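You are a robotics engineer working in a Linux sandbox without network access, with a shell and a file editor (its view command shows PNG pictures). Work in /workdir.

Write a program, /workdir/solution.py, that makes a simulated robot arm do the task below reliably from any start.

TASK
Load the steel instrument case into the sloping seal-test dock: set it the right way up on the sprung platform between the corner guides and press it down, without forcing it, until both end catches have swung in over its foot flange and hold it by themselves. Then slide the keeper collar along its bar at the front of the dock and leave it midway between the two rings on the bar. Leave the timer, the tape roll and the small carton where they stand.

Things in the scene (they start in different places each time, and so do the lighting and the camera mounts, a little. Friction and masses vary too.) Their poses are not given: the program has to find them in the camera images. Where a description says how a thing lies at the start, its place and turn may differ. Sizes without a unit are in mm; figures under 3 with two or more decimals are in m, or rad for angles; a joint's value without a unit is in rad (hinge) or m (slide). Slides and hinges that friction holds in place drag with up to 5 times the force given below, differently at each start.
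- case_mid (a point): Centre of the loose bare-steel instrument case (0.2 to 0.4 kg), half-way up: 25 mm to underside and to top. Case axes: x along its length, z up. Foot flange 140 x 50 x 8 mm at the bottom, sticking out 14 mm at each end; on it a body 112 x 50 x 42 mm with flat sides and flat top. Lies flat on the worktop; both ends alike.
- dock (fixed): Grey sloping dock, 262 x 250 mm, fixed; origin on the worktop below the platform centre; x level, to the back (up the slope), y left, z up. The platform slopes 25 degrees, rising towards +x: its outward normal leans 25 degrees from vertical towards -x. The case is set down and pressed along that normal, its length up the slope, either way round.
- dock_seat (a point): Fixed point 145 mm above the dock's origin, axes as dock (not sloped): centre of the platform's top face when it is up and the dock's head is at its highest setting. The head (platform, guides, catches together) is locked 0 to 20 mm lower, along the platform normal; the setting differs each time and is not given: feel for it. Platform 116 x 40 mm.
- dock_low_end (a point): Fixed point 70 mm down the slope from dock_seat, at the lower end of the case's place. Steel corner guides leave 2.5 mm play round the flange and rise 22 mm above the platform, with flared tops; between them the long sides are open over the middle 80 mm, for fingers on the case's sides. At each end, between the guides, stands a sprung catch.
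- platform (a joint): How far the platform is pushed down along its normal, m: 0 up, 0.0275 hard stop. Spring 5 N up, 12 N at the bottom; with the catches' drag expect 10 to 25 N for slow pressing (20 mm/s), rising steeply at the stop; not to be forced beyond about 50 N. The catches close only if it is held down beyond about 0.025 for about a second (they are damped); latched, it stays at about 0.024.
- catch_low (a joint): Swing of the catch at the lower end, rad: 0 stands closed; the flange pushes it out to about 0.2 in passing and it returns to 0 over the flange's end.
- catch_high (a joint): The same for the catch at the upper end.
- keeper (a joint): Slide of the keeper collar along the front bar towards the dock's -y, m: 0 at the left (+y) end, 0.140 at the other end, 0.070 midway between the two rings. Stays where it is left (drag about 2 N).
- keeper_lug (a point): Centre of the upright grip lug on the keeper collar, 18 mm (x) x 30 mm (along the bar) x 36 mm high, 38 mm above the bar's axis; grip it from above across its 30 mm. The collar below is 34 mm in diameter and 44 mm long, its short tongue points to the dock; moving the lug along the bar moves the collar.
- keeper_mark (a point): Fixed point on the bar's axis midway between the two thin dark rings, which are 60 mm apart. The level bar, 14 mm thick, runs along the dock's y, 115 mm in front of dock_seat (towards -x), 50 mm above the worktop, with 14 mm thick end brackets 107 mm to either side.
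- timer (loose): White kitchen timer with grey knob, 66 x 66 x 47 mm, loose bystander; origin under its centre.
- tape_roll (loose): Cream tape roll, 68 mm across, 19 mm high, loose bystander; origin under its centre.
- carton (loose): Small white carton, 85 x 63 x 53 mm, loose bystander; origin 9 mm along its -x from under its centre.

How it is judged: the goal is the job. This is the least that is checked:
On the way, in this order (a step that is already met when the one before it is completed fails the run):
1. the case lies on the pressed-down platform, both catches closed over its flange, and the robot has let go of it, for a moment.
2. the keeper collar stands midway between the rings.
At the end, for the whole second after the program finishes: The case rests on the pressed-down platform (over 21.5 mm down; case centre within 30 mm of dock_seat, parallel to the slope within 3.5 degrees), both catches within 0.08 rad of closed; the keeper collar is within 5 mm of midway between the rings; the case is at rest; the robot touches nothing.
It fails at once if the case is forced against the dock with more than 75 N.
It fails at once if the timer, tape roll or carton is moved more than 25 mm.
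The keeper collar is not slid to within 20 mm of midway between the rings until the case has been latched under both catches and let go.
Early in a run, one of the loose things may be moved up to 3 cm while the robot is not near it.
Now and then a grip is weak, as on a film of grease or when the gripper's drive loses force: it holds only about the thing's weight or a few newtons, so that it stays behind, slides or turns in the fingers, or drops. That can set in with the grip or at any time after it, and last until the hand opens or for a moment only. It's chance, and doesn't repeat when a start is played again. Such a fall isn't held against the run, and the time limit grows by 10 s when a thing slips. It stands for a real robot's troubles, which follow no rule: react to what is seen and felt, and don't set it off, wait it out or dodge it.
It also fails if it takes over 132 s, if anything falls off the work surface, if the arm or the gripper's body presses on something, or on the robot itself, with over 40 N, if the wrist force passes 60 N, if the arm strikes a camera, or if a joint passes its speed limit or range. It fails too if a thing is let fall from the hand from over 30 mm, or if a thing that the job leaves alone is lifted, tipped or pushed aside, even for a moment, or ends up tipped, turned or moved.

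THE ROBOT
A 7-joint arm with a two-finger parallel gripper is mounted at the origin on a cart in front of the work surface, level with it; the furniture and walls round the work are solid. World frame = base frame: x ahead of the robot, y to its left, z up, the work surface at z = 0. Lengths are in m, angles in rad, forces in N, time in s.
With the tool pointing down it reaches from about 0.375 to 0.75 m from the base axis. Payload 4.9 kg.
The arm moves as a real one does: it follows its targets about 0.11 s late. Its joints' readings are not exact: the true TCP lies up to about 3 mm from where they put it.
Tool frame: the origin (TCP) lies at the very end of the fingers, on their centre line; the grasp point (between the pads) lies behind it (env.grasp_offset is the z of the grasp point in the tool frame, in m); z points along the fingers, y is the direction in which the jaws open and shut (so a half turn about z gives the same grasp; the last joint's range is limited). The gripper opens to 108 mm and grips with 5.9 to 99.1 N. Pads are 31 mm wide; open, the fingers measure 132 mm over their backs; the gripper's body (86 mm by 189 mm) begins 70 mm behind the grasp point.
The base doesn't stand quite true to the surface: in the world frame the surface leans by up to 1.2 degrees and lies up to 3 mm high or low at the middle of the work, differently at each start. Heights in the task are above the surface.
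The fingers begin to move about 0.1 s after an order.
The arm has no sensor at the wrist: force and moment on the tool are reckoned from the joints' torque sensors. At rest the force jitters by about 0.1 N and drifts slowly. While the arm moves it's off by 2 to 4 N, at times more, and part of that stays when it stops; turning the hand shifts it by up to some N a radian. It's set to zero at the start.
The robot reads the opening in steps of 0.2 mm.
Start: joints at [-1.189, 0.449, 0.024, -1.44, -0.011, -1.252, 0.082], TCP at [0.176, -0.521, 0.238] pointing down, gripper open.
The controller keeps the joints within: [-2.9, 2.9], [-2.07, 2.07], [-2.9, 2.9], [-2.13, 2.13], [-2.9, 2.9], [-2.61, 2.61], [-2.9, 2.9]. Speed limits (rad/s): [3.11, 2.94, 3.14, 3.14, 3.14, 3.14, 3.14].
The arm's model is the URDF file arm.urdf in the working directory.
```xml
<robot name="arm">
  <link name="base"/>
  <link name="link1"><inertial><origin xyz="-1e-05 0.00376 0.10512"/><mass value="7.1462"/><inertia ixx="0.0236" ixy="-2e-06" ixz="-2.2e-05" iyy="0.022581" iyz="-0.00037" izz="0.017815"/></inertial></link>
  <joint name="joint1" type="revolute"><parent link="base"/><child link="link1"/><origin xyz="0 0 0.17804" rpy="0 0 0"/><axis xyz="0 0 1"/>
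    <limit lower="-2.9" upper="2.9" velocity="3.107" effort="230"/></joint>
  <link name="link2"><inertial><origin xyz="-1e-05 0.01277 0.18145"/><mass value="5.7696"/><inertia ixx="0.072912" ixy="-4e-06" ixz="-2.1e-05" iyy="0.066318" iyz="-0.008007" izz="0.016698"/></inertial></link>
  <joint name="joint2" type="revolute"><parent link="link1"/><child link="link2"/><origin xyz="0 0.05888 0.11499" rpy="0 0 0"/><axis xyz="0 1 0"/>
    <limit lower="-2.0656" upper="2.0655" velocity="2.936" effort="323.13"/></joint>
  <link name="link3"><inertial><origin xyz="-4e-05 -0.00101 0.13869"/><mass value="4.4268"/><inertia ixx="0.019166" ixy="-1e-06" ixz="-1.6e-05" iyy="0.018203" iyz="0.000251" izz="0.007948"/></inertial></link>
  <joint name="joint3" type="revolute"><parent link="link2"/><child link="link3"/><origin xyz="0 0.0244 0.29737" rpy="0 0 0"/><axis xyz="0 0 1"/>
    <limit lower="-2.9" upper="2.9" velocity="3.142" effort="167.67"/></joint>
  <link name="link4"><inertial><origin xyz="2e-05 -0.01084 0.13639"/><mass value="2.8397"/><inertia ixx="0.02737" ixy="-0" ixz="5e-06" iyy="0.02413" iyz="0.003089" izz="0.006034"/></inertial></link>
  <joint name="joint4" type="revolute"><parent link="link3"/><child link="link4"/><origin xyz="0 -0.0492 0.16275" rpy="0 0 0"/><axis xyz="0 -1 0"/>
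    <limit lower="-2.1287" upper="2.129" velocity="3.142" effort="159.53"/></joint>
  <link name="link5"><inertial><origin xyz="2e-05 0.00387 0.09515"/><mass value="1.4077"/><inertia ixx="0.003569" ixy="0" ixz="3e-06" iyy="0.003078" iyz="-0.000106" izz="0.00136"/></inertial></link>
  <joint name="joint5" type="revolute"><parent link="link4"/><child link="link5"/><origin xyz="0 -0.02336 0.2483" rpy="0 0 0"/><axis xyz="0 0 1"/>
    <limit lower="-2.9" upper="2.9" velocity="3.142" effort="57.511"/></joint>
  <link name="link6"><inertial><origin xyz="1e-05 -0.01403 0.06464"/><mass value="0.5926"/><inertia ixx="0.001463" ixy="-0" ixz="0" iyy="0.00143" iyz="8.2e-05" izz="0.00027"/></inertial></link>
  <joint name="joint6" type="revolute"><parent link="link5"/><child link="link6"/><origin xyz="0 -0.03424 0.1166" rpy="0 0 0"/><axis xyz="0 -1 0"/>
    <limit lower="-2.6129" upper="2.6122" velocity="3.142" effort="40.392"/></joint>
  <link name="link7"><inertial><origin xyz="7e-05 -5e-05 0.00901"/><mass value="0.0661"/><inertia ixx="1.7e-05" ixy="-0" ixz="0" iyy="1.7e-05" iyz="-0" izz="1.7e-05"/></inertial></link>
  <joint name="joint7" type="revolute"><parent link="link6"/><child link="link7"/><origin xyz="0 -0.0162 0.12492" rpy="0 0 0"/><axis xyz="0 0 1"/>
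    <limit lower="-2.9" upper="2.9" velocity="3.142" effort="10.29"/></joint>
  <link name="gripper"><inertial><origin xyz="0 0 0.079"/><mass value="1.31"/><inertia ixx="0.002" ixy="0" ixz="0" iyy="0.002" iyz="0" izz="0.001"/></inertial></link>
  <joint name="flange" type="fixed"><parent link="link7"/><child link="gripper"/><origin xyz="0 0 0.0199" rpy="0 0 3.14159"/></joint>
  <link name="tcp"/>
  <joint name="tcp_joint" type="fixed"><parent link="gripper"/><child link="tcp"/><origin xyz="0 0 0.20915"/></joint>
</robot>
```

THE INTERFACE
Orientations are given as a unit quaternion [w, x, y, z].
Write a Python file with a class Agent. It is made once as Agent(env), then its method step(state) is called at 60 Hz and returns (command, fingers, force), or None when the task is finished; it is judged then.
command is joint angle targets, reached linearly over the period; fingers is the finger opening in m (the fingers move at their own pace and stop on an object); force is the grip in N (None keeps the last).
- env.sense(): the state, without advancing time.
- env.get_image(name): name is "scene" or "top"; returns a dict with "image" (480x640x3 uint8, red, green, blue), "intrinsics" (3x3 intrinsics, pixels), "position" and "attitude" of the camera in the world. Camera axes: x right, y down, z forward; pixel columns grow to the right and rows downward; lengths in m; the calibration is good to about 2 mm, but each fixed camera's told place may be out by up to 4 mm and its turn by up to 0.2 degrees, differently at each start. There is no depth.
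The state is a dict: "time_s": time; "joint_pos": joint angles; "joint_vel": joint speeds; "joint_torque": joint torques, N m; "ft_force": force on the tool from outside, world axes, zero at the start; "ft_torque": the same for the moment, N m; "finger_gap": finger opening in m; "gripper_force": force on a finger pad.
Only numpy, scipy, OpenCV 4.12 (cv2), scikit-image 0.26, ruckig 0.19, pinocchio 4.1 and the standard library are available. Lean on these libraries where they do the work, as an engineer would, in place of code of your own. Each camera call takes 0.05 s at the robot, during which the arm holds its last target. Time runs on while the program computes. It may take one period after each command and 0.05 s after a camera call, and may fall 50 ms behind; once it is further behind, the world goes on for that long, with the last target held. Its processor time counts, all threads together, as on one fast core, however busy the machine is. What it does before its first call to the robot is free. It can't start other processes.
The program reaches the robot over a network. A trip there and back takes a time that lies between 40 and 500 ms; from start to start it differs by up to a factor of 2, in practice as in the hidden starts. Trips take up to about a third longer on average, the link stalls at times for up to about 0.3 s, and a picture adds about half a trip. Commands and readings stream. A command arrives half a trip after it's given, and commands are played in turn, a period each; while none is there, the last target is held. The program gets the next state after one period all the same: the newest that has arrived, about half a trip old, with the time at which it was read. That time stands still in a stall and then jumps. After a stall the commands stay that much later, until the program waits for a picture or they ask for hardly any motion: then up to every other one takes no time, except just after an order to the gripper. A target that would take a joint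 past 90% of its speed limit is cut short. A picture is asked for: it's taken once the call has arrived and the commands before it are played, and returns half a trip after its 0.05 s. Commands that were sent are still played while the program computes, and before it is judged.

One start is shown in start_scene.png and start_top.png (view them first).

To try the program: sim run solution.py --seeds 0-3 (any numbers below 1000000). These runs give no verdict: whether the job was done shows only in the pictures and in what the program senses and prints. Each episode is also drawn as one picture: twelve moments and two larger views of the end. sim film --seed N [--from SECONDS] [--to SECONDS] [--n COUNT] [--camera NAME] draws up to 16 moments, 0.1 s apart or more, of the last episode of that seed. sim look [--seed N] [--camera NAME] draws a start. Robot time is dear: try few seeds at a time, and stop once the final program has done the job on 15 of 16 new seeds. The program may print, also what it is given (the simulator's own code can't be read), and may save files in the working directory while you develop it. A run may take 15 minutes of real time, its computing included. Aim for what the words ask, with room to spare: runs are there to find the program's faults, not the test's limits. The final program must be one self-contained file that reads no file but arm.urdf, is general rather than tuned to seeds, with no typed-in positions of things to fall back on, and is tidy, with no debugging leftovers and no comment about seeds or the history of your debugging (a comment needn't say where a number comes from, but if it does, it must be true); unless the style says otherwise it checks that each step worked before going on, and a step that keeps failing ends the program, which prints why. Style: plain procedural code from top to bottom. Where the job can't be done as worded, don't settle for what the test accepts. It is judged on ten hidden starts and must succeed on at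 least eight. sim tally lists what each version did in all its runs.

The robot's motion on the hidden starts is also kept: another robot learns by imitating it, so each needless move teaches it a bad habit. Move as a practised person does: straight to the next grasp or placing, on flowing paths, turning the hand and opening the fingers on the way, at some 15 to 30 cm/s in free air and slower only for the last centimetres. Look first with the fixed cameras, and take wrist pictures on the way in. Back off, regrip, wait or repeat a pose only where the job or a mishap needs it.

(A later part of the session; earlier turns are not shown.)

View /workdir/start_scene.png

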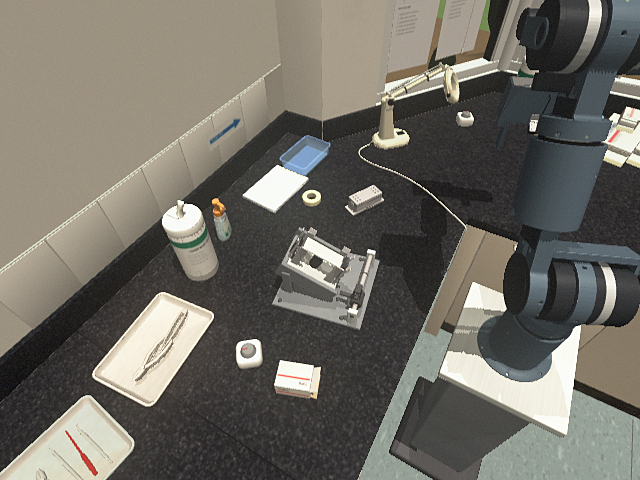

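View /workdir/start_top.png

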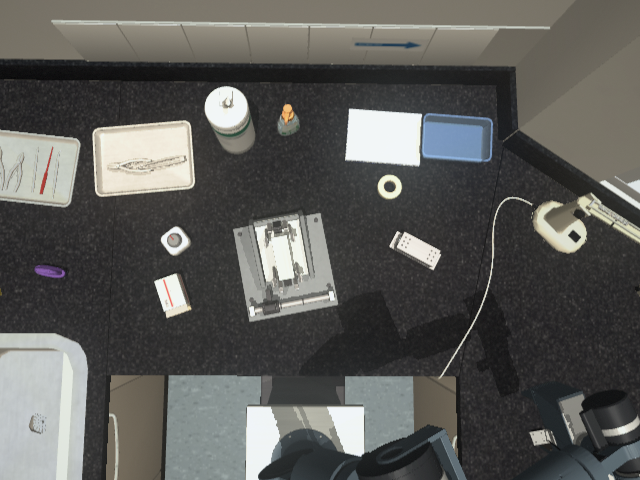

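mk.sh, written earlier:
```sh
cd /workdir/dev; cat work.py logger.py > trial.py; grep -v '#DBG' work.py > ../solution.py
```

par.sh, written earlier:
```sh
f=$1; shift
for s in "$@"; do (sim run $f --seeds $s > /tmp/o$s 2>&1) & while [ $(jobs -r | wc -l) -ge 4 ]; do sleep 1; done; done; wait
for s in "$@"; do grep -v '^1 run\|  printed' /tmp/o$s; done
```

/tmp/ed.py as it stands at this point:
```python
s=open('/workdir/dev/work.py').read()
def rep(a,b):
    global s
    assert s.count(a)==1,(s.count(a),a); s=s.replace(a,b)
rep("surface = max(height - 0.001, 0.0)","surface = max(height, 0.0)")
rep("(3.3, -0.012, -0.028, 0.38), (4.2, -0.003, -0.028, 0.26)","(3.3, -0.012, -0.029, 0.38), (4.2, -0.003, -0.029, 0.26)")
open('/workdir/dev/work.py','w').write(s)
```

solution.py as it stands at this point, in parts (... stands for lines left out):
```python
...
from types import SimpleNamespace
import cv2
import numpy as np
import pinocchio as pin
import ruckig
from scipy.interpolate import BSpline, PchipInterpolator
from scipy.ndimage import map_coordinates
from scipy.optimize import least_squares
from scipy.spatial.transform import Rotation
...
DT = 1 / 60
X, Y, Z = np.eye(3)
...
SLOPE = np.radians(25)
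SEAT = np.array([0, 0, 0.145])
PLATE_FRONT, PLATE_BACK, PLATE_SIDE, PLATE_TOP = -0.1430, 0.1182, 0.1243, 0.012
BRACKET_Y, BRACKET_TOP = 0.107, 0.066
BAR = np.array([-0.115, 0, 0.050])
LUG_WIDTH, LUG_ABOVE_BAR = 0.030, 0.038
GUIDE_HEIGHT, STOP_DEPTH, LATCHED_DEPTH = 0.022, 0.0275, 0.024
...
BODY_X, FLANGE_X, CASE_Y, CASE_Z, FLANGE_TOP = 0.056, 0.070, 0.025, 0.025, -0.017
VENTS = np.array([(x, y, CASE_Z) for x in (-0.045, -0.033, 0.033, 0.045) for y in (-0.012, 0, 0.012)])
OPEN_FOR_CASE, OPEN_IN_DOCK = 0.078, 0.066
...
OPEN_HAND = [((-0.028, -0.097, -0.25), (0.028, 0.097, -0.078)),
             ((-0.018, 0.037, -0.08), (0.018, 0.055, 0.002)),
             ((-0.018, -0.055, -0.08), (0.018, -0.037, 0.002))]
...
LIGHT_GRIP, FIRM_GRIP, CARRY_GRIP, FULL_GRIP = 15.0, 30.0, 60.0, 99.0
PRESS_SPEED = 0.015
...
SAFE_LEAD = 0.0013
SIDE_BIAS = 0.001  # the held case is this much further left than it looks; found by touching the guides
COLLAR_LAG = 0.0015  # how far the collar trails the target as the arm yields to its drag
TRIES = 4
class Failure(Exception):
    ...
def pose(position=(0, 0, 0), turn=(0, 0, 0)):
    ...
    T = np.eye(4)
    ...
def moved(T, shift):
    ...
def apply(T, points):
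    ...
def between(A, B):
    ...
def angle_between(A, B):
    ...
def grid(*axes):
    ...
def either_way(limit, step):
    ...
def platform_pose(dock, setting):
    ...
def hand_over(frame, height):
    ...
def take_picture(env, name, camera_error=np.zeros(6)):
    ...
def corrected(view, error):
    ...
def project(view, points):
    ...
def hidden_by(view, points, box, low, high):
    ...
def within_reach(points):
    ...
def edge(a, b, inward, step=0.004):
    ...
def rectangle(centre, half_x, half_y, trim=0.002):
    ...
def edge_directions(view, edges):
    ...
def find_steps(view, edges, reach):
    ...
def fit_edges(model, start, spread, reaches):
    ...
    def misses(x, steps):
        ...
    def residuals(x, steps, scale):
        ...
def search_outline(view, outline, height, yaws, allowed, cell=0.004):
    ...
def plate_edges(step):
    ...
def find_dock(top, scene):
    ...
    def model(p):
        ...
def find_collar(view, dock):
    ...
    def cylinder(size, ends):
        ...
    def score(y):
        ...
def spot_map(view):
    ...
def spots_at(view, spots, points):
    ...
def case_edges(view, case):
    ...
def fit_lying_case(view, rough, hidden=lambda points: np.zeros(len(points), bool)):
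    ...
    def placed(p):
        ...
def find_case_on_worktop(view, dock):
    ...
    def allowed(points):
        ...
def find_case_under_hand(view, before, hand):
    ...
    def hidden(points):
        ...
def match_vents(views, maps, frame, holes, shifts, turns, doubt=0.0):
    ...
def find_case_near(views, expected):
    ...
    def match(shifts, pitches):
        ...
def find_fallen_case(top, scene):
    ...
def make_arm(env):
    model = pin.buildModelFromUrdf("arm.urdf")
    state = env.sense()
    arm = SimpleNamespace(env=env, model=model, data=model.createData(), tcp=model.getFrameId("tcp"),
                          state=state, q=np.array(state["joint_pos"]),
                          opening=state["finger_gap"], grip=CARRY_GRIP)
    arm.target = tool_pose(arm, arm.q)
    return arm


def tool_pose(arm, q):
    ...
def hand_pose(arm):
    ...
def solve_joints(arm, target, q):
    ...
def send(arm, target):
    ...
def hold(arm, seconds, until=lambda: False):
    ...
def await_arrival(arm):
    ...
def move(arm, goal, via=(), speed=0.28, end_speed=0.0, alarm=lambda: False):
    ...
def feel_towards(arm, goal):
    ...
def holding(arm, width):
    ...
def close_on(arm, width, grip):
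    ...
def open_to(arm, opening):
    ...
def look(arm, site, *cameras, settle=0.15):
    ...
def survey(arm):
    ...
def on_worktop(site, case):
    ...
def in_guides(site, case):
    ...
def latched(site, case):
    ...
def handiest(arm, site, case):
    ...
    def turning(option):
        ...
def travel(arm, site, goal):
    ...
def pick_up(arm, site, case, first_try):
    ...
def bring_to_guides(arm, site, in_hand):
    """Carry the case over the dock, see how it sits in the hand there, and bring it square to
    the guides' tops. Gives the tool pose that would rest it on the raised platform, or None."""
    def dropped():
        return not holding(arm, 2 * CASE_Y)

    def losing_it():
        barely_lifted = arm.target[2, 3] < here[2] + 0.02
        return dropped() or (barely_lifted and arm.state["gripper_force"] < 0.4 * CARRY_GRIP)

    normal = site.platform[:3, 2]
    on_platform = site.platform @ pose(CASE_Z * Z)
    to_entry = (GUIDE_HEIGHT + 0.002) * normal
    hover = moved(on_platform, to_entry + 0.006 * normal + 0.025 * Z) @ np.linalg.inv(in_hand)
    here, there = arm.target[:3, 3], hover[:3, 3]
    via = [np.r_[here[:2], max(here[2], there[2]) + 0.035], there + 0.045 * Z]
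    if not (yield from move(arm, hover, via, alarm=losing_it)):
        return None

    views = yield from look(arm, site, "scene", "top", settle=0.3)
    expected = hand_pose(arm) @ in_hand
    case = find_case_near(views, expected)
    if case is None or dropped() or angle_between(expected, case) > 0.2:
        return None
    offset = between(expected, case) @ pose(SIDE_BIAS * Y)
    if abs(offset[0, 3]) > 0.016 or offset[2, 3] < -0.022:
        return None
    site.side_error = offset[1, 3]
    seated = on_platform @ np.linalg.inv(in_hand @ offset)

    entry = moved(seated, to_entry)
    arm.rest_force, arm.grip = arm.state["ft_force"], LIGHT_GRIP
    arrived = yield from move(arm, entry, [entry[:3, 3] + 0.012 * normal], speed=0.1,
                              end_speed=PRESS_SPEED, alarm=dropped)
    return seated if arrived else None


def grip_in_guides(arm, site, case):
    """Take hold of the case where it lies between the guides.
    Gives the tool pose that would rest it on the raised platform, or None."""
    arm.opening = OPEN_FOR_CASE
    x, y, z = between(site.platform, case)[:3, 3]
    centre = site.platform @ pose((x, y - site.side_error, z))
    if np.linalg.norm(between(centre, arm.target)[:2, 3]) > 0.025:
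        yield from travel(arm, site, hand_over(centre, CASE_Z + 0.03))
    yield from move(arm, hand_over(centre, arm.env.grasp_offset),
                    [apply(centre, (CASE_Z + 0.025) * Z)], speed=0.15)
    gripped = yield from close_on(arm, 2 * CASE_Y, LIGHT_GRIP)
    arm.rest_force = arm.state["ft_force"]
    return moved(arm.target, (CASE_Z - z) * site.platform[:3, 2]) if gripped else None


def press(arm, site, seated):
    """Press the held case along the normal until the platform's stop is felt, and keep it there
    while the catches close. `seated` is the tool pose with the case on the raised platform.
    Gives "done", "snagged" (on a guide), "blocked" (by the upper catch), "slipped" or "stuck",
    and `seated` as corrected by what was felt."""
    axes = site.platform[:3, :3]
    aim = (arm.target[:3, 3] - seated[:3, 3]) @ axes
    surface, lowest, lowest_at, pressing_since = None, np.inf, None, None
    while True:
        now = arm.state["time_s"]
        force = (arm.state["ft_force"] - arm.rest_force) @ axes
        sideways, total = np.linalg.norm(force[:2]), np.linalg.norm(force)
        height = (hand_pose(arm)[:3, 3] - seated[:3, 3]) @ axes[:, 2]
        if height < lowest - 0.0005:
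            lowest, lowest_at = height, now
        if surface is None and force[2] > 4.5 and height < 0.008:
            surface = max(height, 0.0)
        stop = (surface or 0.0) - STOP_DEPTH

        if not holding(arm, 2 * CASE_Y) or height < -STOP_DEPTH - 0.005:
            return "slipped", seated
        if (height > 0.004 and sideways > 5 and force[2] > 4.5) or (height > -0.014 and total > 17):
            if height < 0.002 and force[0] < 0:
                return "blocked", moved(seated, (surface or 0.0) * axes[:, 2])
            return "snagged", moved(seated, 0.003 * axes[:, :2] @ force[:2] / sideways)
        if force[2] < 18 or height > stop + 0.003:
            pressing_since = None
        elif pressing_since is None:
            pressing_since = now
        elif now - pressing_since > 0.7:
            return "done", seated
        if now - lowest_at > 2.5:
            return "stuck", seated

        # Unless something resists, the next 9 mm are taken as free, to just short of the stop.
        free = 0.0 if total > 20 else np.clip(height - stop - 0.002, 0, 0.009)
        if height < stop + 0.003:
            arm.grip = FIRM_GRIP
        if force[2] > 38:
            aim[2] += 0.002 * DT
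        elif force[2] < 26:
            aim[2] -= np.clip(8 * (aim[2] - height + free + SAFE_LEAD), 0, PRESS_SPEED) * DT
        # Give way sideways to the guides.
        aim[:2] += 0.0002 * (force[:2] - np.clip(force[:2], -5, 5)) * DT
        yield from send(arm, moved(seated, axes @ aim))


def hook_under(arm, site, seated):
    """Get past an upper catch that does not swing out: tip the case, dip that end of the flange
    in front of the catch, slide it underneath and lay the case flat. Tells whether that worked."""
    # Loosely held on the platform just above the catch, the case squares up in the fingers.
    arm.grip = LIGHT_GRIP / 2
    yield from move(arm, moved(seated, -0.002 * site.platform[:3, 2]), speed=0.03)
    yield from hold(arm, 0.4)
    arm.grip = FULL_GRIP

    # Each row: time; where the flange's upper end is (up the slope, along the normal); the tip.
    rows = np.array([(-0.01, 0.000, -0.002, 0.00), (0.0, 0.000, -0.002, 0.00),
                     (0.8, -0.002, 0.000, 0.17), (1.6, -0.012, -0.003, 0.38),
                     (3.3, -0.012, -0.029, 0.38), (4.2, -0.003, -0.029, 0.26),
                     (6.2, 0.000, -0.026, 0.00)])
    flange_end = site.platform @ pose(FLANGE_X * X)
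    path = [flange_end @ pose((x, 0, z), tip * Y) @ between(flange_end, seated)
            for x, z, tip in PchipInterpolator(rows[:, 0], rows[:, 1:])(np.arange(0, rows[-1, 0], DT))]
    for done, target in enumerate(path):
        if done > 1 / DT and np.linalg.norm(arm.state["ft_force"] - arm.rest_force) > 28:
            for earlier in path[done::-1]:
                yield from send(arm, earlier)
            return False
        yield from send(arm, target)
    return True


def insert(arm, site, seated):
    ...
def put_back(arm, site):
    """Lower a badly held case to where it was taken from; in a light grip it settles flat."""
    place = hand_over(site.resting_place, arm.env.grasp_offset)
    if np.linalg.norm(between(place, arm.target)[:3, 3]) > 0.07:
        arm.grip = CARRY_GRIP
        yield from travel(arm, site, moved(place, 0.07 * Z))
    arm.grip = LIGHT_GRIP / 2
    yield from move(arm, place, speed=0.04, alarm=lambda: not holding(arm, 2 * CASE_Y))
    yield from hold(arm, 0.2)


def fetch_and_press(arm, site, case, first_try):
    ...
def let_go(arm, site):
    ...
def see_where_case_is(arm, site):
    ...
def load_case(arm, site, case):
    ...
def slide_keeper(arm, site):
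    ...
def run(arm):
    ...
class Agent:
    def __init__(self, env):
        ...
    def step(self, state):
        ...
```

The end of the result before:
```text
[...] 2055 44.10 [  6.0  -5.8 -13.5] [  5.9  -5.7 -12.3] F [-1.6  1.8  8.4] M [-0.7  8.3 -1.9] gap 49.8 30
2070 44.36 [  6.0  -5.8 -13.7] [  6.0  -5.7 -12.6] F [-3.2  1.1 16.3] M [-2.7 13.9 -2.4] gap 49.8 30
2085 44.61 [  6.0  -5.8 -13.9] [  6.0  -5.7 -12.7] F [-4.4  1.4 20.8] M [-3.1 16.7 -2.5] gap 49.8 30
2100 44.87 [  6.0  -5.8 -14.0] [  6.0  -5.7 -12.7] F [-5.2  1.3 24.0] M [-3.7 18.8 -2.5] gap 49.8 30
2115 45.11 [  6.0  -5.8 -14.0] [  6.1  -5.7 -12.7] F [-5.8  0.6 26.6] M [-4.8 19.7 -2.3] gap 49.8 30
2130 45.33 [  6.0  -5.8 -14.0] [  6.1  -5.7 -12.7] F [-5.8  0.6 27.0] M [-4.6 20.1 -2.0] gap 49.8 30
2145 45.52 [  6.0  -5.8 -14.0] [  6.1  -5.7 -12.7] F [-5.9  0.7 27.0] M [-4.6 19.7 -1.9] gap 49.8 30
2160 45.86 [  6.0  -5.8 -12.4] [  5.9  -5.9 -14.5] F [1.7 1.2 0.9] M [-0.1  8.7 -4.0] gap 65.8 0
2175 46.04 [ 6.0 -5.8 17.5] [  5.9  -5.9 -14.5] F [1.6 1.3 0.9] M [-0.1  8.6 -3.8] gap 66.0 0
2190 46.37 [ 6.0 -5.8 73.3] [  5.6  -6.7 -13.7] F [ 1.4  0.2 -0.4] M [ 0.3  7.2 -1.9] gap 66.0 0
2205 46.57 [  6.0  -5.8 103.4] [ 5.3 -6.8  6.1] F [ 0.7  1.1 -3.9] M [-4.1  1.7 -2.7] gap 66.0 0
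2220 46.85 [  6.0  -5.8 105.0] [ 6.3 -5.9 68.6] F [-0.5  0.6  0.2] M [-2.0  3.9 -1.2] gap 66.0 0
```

```bash
cd /workdir && cat > /tmp/ed.py <<'E'
s=open('/workdir/dev/work.py').read()
def rep(a,b):
    global s
    assert s.count(a)==1,(s.count(a),a); s=s.replace(a,b)
rep('''    arm.rest_force, arm.grip = arm.state["ft_force"], LIGHT_GRIP
''','''    arm.rest_force = arm.state["ft_force"]
''')
rep('''    axes = site.platform[:3, :3]
    aim =''','''    arm.grip = LIGHT_GRIP
    axes = site.platform[:3, :3]
    aim =''')
rep("opening=state[\"finger_gap\"], grip=CARRY_GRIP)","opening=state[\"finger_gap\"], grip=CARRY_GRIP, rest_force=state[\"ft_force\"])")
open('/workdir/dev/work.py','w').write(s)
E
python3 /tmp/ed.py && sh dev/mk.sh && python3 -m pyflakes solution.py; awk 'length>112' solution.py; sed -n '/the steps of the job/,$p' solution.py
```

```bash
cd /workdir && bash dev/par.sh dev/trial.py 22 23 24 25 | grep -v 'drawn'
```

```text
    shift, turn, sure = match(shift + grid(*[either_way(0.0025, 0.0005)] * 3), turn[1] + either_way(0.07, 0.0175))
# ---------------------------------------------------------------- the steps of the job

def survey(arm):
    """Find dock, platform, collar and case from the starting pose."""
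    top, scene = take_picture(arm.env, "top"), take_picture(arm.env, "scene")
    dock, platform, errors = find_dock(top, scene)
    top, scene = corrected(top, errors["top"]), corrected(scene, errors["scene"])
    case = find_case_on_worktop(top, dock)
    if case is None:
        case = find_case_on_worktop(scene, dock)
    if case is None:
        raise Failure("the case is not seen on the worktop")
    # side_error: how much further to the dock's left the cameras see the hand than the joints put it.
    site = SimpleNamespace(dock=dock, platform=platform, camera_errors=errors, side_error=0.0,
                           collar=find_collar(top, dock), lookout=arm.target, resting_place=case)
    return site, case


def on_worktop(site, case):
    local = between(site.dock, case)
    return abs(local[2, 3] - CASE_Z) < 0.002 and local[2, 2] > 0.999


def in_guides(site, case):
    local = between(site.platform, case)
    return (abs(local[0, 3]) < 0.009 and abs(local[1, 3]) < 0.005
            and local[2, 3] < CASE_Z + 0.008 and abs(local[0, 0]) > 0.98)


def latched(site, case):
    """Whether both ends of the case stay down by themselves."""
    local = between(site.platform, case)
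    higher_end = local[2, 3] - CASE_Z + FLANGE_X * abs(local[2, 0])
    return in_guides(site, case) and higher_end < -LATCHED_DEPTH + 0.006


def handiest(arm, site, case):
    """The case's pose, end for end if that saves the hand turning on the way to it and on to the dock."""
    def turning(option):
        return angle_between(arm.target, hand_over(option, 0)) + angle_between(option, site.platform)

    return min(case, case @ pose(turn=np.pi * Z), key=turning)


def travel(arm, site, goal):
    """Come down on the goal from above, passing well over the dock if it is in the way."""
    here, there = arm.target[:3, 3], goal[:3, 3]
    lead_in = there - 0.1 * goal[:3, 2]
    line = apply(np.linalg.inv(site.dock), np.linspace(here, there, 20))
    if np.any(np.all(np.abs(line[:, :2]) < 0.17, axis=1)):
        via = [np.r_[here[:2], 0.31], np.r_[lead_in[:2], 0.31]]
    else:
        via = [np.r_[lead_in[:2], max(lead_in[2], here[2])]]
    yield from move(arm, goal, via)


def pick_up(arm, site, case, first_try):
    """Grip the case across its middle; gives its pose in the tool frame, or None."""
    arm.opening = OPEN_FOR_CASE
    case = handiest(arm, site, case)
    above = hand_over(case, CASE_Z + 0.022)
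    yield from travel(arm, site, above)
    if on_worktop(site, case):
        # It may have been moved since it was seen, so look again with the fingers right over it.
        scene, = yield from look(arm, site, "scene")
        seen = find_case_under_hand(scene, case, above)
        if seen is None and first_try:
            return None
        site.resting_place = case = case if seen is None else seen
        yield from move(arm, hand_over(case, arm.env.grasp_offset),
                        [apply(case, (CASE_Z + 0.018) * Z)], speed=0.15)
    else:
        yield from await_arrival(arm)
        yield from feel_towards(arm, hand_over(case, 0))
    gripped = yield from close_on(arm, 2 * CASE_Y, CARRY_GRIP)
    return between(arm.target, case) if gripped else None


def bring_to_guides(arm, site, in_hand):
    """Carry the case over the dock, see how it sits in the hand there, and bring it square to
    the guides' tops. Gives the tool pose that would rest it on the raised platform, or None."""
    def dropped():
        return not holding(arm, 2 * CASE_Y)

    def losing_it():
        barely_lifted = arm.target[2, 3] < here[2] + 0.02
        return dropped() or (barely_lifted and arm.state["gripper_force"] < 0.4 * CARRY_GRIP)

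    normal = site.platform[:3, 2]
    on_platform = site.platform @ pose(CASE_Z * Z)
    to_entry = (GUIDE_HEIGHT + 0.002) * normal
    hover = moved(on_platform, to_entry + 0.006 * normal + 0.025 * Z) @ np.linalg.inv(in_hand)
    here, there = arm.target[:3, 3], hover[:3, 3]
    via = [np.r_[here[:2], max(here[2], there[2]) + 0.035], there + 0.045 * Z]
    if not (yield from move(arm, hover, via, alarm=losing_it)):
        return None

    views = yield from look(arm, site, "scene", "top", settle=0.3)
    expected = hand_pose(arm) @ in_hand
    case = find_case_near(views, expected)
    if case is None or dropped() or angle_between(expected, case) > 0.2:
        return None
    offset = between(expected, case) @ pose(SIDE_BIAS * Y)
    if abs(offset[0, 3]) > 0.016 or offset[2, 3] < -0.022:
        return None
    site.side_error = offset[1, 3]
    seated = on_platform @ np.linalg.inv(in_hand @ offset)

    entry = moved(seated, to_entry)
    arm.rest_force = arm.state["ft_force"]
    arrived = yield from move(arm, entry, [entry[:3, 3] + 0.012 * normal], speed=0.1,
                              end_speed=PRESS_SPEED, alarm=dropped)
    return seated if arrived else None


def grip_in_guides(arm, site, case):
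    """Take hold of the case where it lies between the guides.
    Gives the tool pose that would rest it on the raised platform, or None."""
    arm.opening = OPEN_FOR_CASE
    x, y, z = between(site.platform, case)[:3, 3]
    centre = site.platform @ pose((x, y - site.side_error, z))
    if np.linalg.norm(between(centre, arm.target)[:2, 3]) > 0.025:
        yield from travel(arm, site, hand_over(centre, CASE_Z + 0.03))
    yield from move(arm, hand_over(centre, arm.env.grasp_offset),
                    [apply(centre, (CASE_Z + 0.025) * Z)], speed=0.15)
    gripped = yield from close_on(arm, 2 * CASE_Y, LIGHT_GRIP)
    arm.rest_force = arm.state["ft_force"]
    return moved(arm.target, (CASE_Z - z) * site.platform[:3, 2]) if gripped else None


def press(arm, site, seated):
    """Press the held case along the normal until the platform's stop is felt, and keep it there
    while the catches close. `seated` is the tool pose with the case on the raised platform.
    Gives "done", "snagged" (on a guide), "blocked" (by the upper catch), "slipped" or "stuck",
    and `seated` as corrected by what was felt."""
    arm.grip = LIGHT_GRIP
    axes = site.platform[:3, :3]
    aim = (arm.target[:3, 3] - seated[:3, 3]) @ axes
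    surface, lowest, lowest_at, pressing_since = None, np.inf, None, None
    while True:
        now = arm.state["time_s"]
        force = (arm.state["ft_force"] - arm.rest_force) @ axes
        sideways, total = np.linalg.norm(force[:2]), np.linalg.norm(force)
        height = (hand_pose(arm)[:3, 3] - seated[:3, 3]) @ axes[:, 2]
        if height < lowest - 0.0005:
            lowest, lowest_at = height, now
        if surface is None and force[2] > 4.5 and height < 0.008:
            surface = max(height, 0.0)
        stop = (surface or 0.0) - STOP_DEPTH

        if not holding(arm, 2 * CASE_Y) or height < -STOP_DEPTH - 0.005:
            return "slipped", seated
        if (height > 0.004 and sideways > 5 and force[2] > 4.5) or (height > -0.014 and total > 17):
            if height < 0.002 and force[0] < 0:
                return "blocked", moved(seated, (surface or 0.0) * axes[:, 2])
            return "snagged", moved(seated, 0.003 * axes[:, :2] @ force[:2] / sideways)
        if force[2] < 18 or height > stop + 0.003:
            pressing_since = None
        elif pressing_since is None:
            pressing_since = now
        elif now - pressing_since > 0.7:
            return "done", seated
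        if now - lowest_at > 2.5:
            return "stuck", seated

        # Unless something resists, the next 9 mm are taken as free, to just short of the stop.
        free = 0.0 if total > 20 else np.clip(height - stop - 0.002, 0, 0.009)
        if height < stop + 0.003:
            arm.grip = FIRM_GRIP
        if force[2] > 38:
            aim[2] += 0.002 * DT
        elif force[2] < 26:
            aim[2] -= np.clip(8 * (aim[2] - height + free + SAFE_LEAD), 0, PRESS_SPEED) * DT
        # Give way sideways to the guides.
        aim[:2] += 0.0002 * (force[:2] - np.clip(force[:2], -5, 5)) * DT
        yield from send(arm, moved(seated, axes @ aim))


def hook_under(arm, site, seated):
    """Get past an upper catch that does not swing out: tip the case, dip that end of the flange
    in front of the catch, slide it underneath and lay the case flat. Tells whether that worked."""
    # Loosely held on the platform just above the catch, the case squares up in the fingers.
    arm.grip = LIGHT_GRIP / 2
    yield from move(arm, moved(seated, -0.002 * site.platform[:3, 2]), speed=0.03)
    yield from hold(arm, 0.4)
    arm.grip = FULL_GRIP

    # Each row: time; where the flange's upper end is (up the slope, along the normal); the tip.
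    rows = np.array([(-0.01, 0.000, -0.002, 0.00), (0.0, 0.000, -0.002, 0.00),
                     (0.8, -0.002, 0.000, 0.17), (1.6, -0.012, -0.003, 0.38),
                     (3.3, -0.012, -0.029, 0.38), (4.2, -0.003, -0.029, 0.26),
                     (6.2, 0.000, -0.026, 0.00)])
    flange_end = site.platform @ pose(FLANGE_X * X)
    path = [flange_end @ pose((x, 0, z), tip * Y) @ between(flange_end, seated)
            for x, z, tip in PchipInterpolator(rows[:, 0], rows[:, 1:])(np.arange(0, rows[-1, 0], DT))]
    for done, target in enumerate(path):
        if done > 1 / DT and np.linalg.norm(arm.state["ft_force"] - arm.rest_force) > 28:
            for earlier in path[done::-1]:
                yield from send(arm, earlier)
            return False
        yield from send(arm, target)
    return True


def insert(arm, site, seated):
    """Press the case home, getting round what it meets on the way; gives how it went."""
    for _ in range(TRIES):
        outcome, seated = yield from press(arm, site, seated)
        if outcome != "snagged":
            break
        print("The case catches on a guide; shifting it away.")
        yield from move(arm, moved(seated, GUIDE_HEIGHT * site.platform[:3, 2]), speed=0.08)
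        yield from await_arrival(arm)
    if outcome == "blocked":
        print("The upper catch does not give way; hooking the flange under it.")
        if (yield from hook_under(arm, site, seated)):
            outcome, _ = yield from press(arm, site, seated)
    return outcome


def put_back(arm, site):
    """Lower a badly held case to where it was taken from; in a light grip it settles flat."""
    place = hand_over(site.resting_place, arm.env.grasp_offset)
    if np.linalg.norm(between(place, arm.target)[:3, 3]) > 0.07:
        arm.grip = CARRY_GRIP
        yield from travel(arm, site, moved(place, 0.07 * Z))
    arm.grip = LIGHT_GRIP / 2
    yield from move(arm, place, speed=0.04, alarm=lambda: not holding(arm, 2 * CASE_Y))
    yield from hold(arm, 0.2)


def fetch_and_press(arm, site, case, first_try):
    """One try at loading the case; gives how it went. The case is at rest or out of the hand after it."""
    if in_guides(site, case):
        seated = yield from grip_in_guides(arm, site, case)
        if seated is None:
            return "missed"
    else:
        in_hand = yield from pick_up(arm, site, case, first_try)
        if in_hand is None:
            return "missed"
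        seated = yield from bring_to_guides(arm, site, in_hand)
    if seated is not None:
        outcome = yield from insert(arm, site, seated)
        if outcome != "snagged":
            return outcome
    if not holding(arm, 2 * CASE_Y):
        return "dropped"
    yield from put_back(arm, site)
    return "put back"


def let_go(arm, site):
    """Open the hand and draw it back along the fingers, clear of whatever lies under it."""
    over_platform = between(site.platform, arm.target)[:3, 3]
    if np.linalg.norm(over_platform[:2]) < 0.06:
        opening, rise = OPEN_IN_DOCK, 0.105 - over_platform[2]
    else:
        opening, rise = OPEN_FOR_CASE, 0.12 - arm.target[2, 3]
    yield from open_to(arm, opening)
    if rise > 0.005:
        yield from move(arm, moved(arm.target, -rise * arm.target[:3, 2]))


def see_where_case_is(arm, site):
    """Look for the case in the dock, then where it last rested, then everywhere with the arm out of the way."""
    in_dock = site.platform @ pose((CASE_Z - LATCHED_DEPTH) * Z)
    scene, top = yield from look(arm, site, "scene", "top")
    case = find_case_near([scene, top], in_dock)
    if case is not None and in_guides(site, case):
        return case
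    case = find_case_under_hand(scene, site.resting_place, arm.target)
    if case is not None:
        return case

    yield from travel(arm, site, site.lookout)
    scene, top = yield from look(arm, site, "scene", "top")
    case = find_case_near([scene, top], in_dock)
    if case is None or not in_guides(site, case):
        case = find_case_on_worktop(top, site.dock)
    if case is None:
        case = find_fallen_case(top, scene)
    if case is None:
        raise Failure("the case has fallen over or out of reach")
    return case


def load_case(arm, site, case):
    for attempt in range(TRIES):
        outcome = yield from fetch_and_press(arm, site, case, attempt == 0)
        yield from let_go(arm, site)
        case = yield from see_where_case_is(arm, site)
        if outcome == "done":
            if latched(site, case):
                return
            outcome = "not held by both catches"
        print(f"Loading the case, try {attempt + 1}: {outcome}.")
    raise Failure("the case does not latch in the dock")


def slide_keeper(arm, site):
    """Slide the collar to the middle of the bar, withdraw out of the top camera's way and check."""
    left = site.dock[:3, 1]
    for _ in range(TRIES):
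        lug = site.dock @ pose(BAR + (site.collar - site.side_error) * Y + LUG_ABOVE_BAR * Z)
        yield from move(arm, hand_over(lug, -0.008), [np.r_[lug[:2, 3], arm.target[2, 3]]], speed=0.25)
        gripped = yield from close_on(arm, LUG_WIDTH, FIRM_GRIP)
        if gripped:
            way = site.collar + np.sign(site.collar) * COLLAR_LAG
            yield from move(arm, moved(arm.target, -way * left), speed=0.1)
            yield from hold(arm, 0.1)
            gripped = holding(arm, LUG_WIDTH)
        yield from open_to(arm, OPEN_IN_DOCK)
        yield from move(arm, moved(arm.target, 0.1 * Z - 0.2 * left), [arm.target[:3, 3] + 0.12 * Z])
        top, = yield from look(arm, site, "top")
        site.collar = find_collar(top, site.dock)
        if abs(site.collar) < 0.0035:
            return
        if gripped and abs(site.collar) < 0.008:
            site.side_error += site.collar
    raise Failure("the keeper collar does not stay midway between the rings")


def run(arm):
    try:
        site, case = survey(arm)
        yield from load_case(arm, site, case)
        yield from slide_keeper(arm, site)
        print("Done: the case is latched and the collar is centred.")
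    except Failure as reason:
        print(f"Stopped: {reason}.")


class Agent:
    def __init__(self, env):
        self.arm = make_arm(env)
        self.job = run(self.arm)

    def step(self, state):
        self.arm.state = state
        return next(self.job, None)
```

```text
seed 22: ran (25.7 s, 0.51 s of it while the program computed)
  peaks (forces smoothed over 0.04 s; joint_speed as a share of its limit): {'wrist_N': 33.29, 'joint_speed': 0.42}
    /workdir/logs/c21d96.pkl
    dock 16.0 0.95
    case [ 490.6 -116.7   26. ] 0.84 6.2
    collar 56.0 0.016 0.011
    under [0.2 0.2] 0.1 28.5 0.88
       match [0.  2.  2.5] [0. 0. 0.] [3.6 3.7]
       match [0.  1.5 3. ] [0. 0. 0.] [4.1 3.8]
    touch 1.1
    stop -26.4 [-6.2  1.6 36.1] [ -0.1  -0.  -27.6]
       match [0. 0. 0.] [0. 0. 0.] [6.6 4.5]
       match [-0.5 -1.  -1. ] [0. 0. 0.] [6.7 5.1]
    collar -1.0 0.016 0.01
    Done: the case is latched and the collar is centred.
seed 23: ran (25.91 s, 0.66 s of it while the program computed)
  peaks (forces smoothed over 0.04 s; joint_speed as a share of its limit): {'wrist_N': 34.21, 'joint_speed': 0.53}
    /workdir/logs/61cf06.pkl
    dock 12.5 0.92
    case [ 613.3 -271.4   32.4] 1.0 6.8
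    collar 69.0 0.014 0.008
    under [  1.9 -23.2] 1.5 32.9 0.85
       match [-2.   4.   2.5] [0. 0. 0.] [2.8 3.6]
       match [-1.5  3.5  3.5] [0. 0. 0.] [3.1 3.9]
    touch -0.1
    stop -27.8 [-5.  -1.  37.2] [ -0.   0. -29.]
       match [0. 0. 0.] [0. 0. 0.] [4.3 4.7]
       match [-0.5 -1.   0. ] [0. 0. 0.] [5.  5.2]
    collar 1.0 0.014 0.005
    Done: the case is latched and the collar is centred.
seed 24: ran (33.22 s, 0.53 s of it while the program computed)
  peaks (forces smoothed over 0.04 s; joint_speed as a share of its limit): {'wrist_N': 29.23, 'joint_speed': 0.22}
    /workdir/logs/d702aa.pkl
    dock 1.9 0.96
    case [ 577.1 -192.1   21.2] 0.92 6.7
    collar 47.0 0.018 0.009
    under [-14.2 -26. ] 0.4 28.7 0.85
       match [0. 4. 0.] [0. 0. 0.] [2.8 3.8]
       match [1. 4. 1.] [0. 0. 0.] [3.2 4.1]
    touch 1.2
    obstacle -5.8 [-7.5  0.4 15.7] [ -0.   -0.  -12.5]
    The upper catch does not give way; hooking the flange under it.
    touch -23.5
    stop -29.9 [-1.8  2.5 31.1] [  0.    0.  -31.1]
       match [-2.  0.  0.] [0. 0. 0.] [5.5 3.9]
       match [-2.  -0.5  0.5] [0. 0. 0.] [5.9 4.1]
    collar 0.0 0.014 0.009
    Done: the case is latched and the collar is centred.
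seed 25: ran (31.33 s, 0.47 s of it while the program computed)
  peaks (forces smoothed over 0.04 s; joint_speed as a share of its limit): {'wrist_N': 31.63, 'joint_speed': 0.23}
    /workdir/logs/3c75ff.pkl
    dock 6.5 0.97
    case [ 480.4 -396.8   29.4] 0.78 7.2
    collar 57.0 0.014 0.005
    under [-2.1  1.1] 0.0 30.1 0.77
       match [2. 2. 5.] [0. 0. 0.] [3.  3.2]
       match [2.5 2.5 5.5] [0. 0. 0.] [3.  3.4]
    obstacle 11.5 [5.2 0.5 7. ] [ 0.  -0.   2.5]
    The case catches on a guide; shifting it away.
    touch 7.9
    stop -22.4 [-6.2  3.5 33.9] [ -0.1  -0.  -23.6]
       match [ 0. -2.  0.] [0. 0. 0.] [5.2 3.8]
       match [ 0.5 -1.   1. ] [0. 0. 0.] [5.2 4.6]
    collar -1.0 0.014 0.005
    Done: the case is latched and the collar is centred.
```

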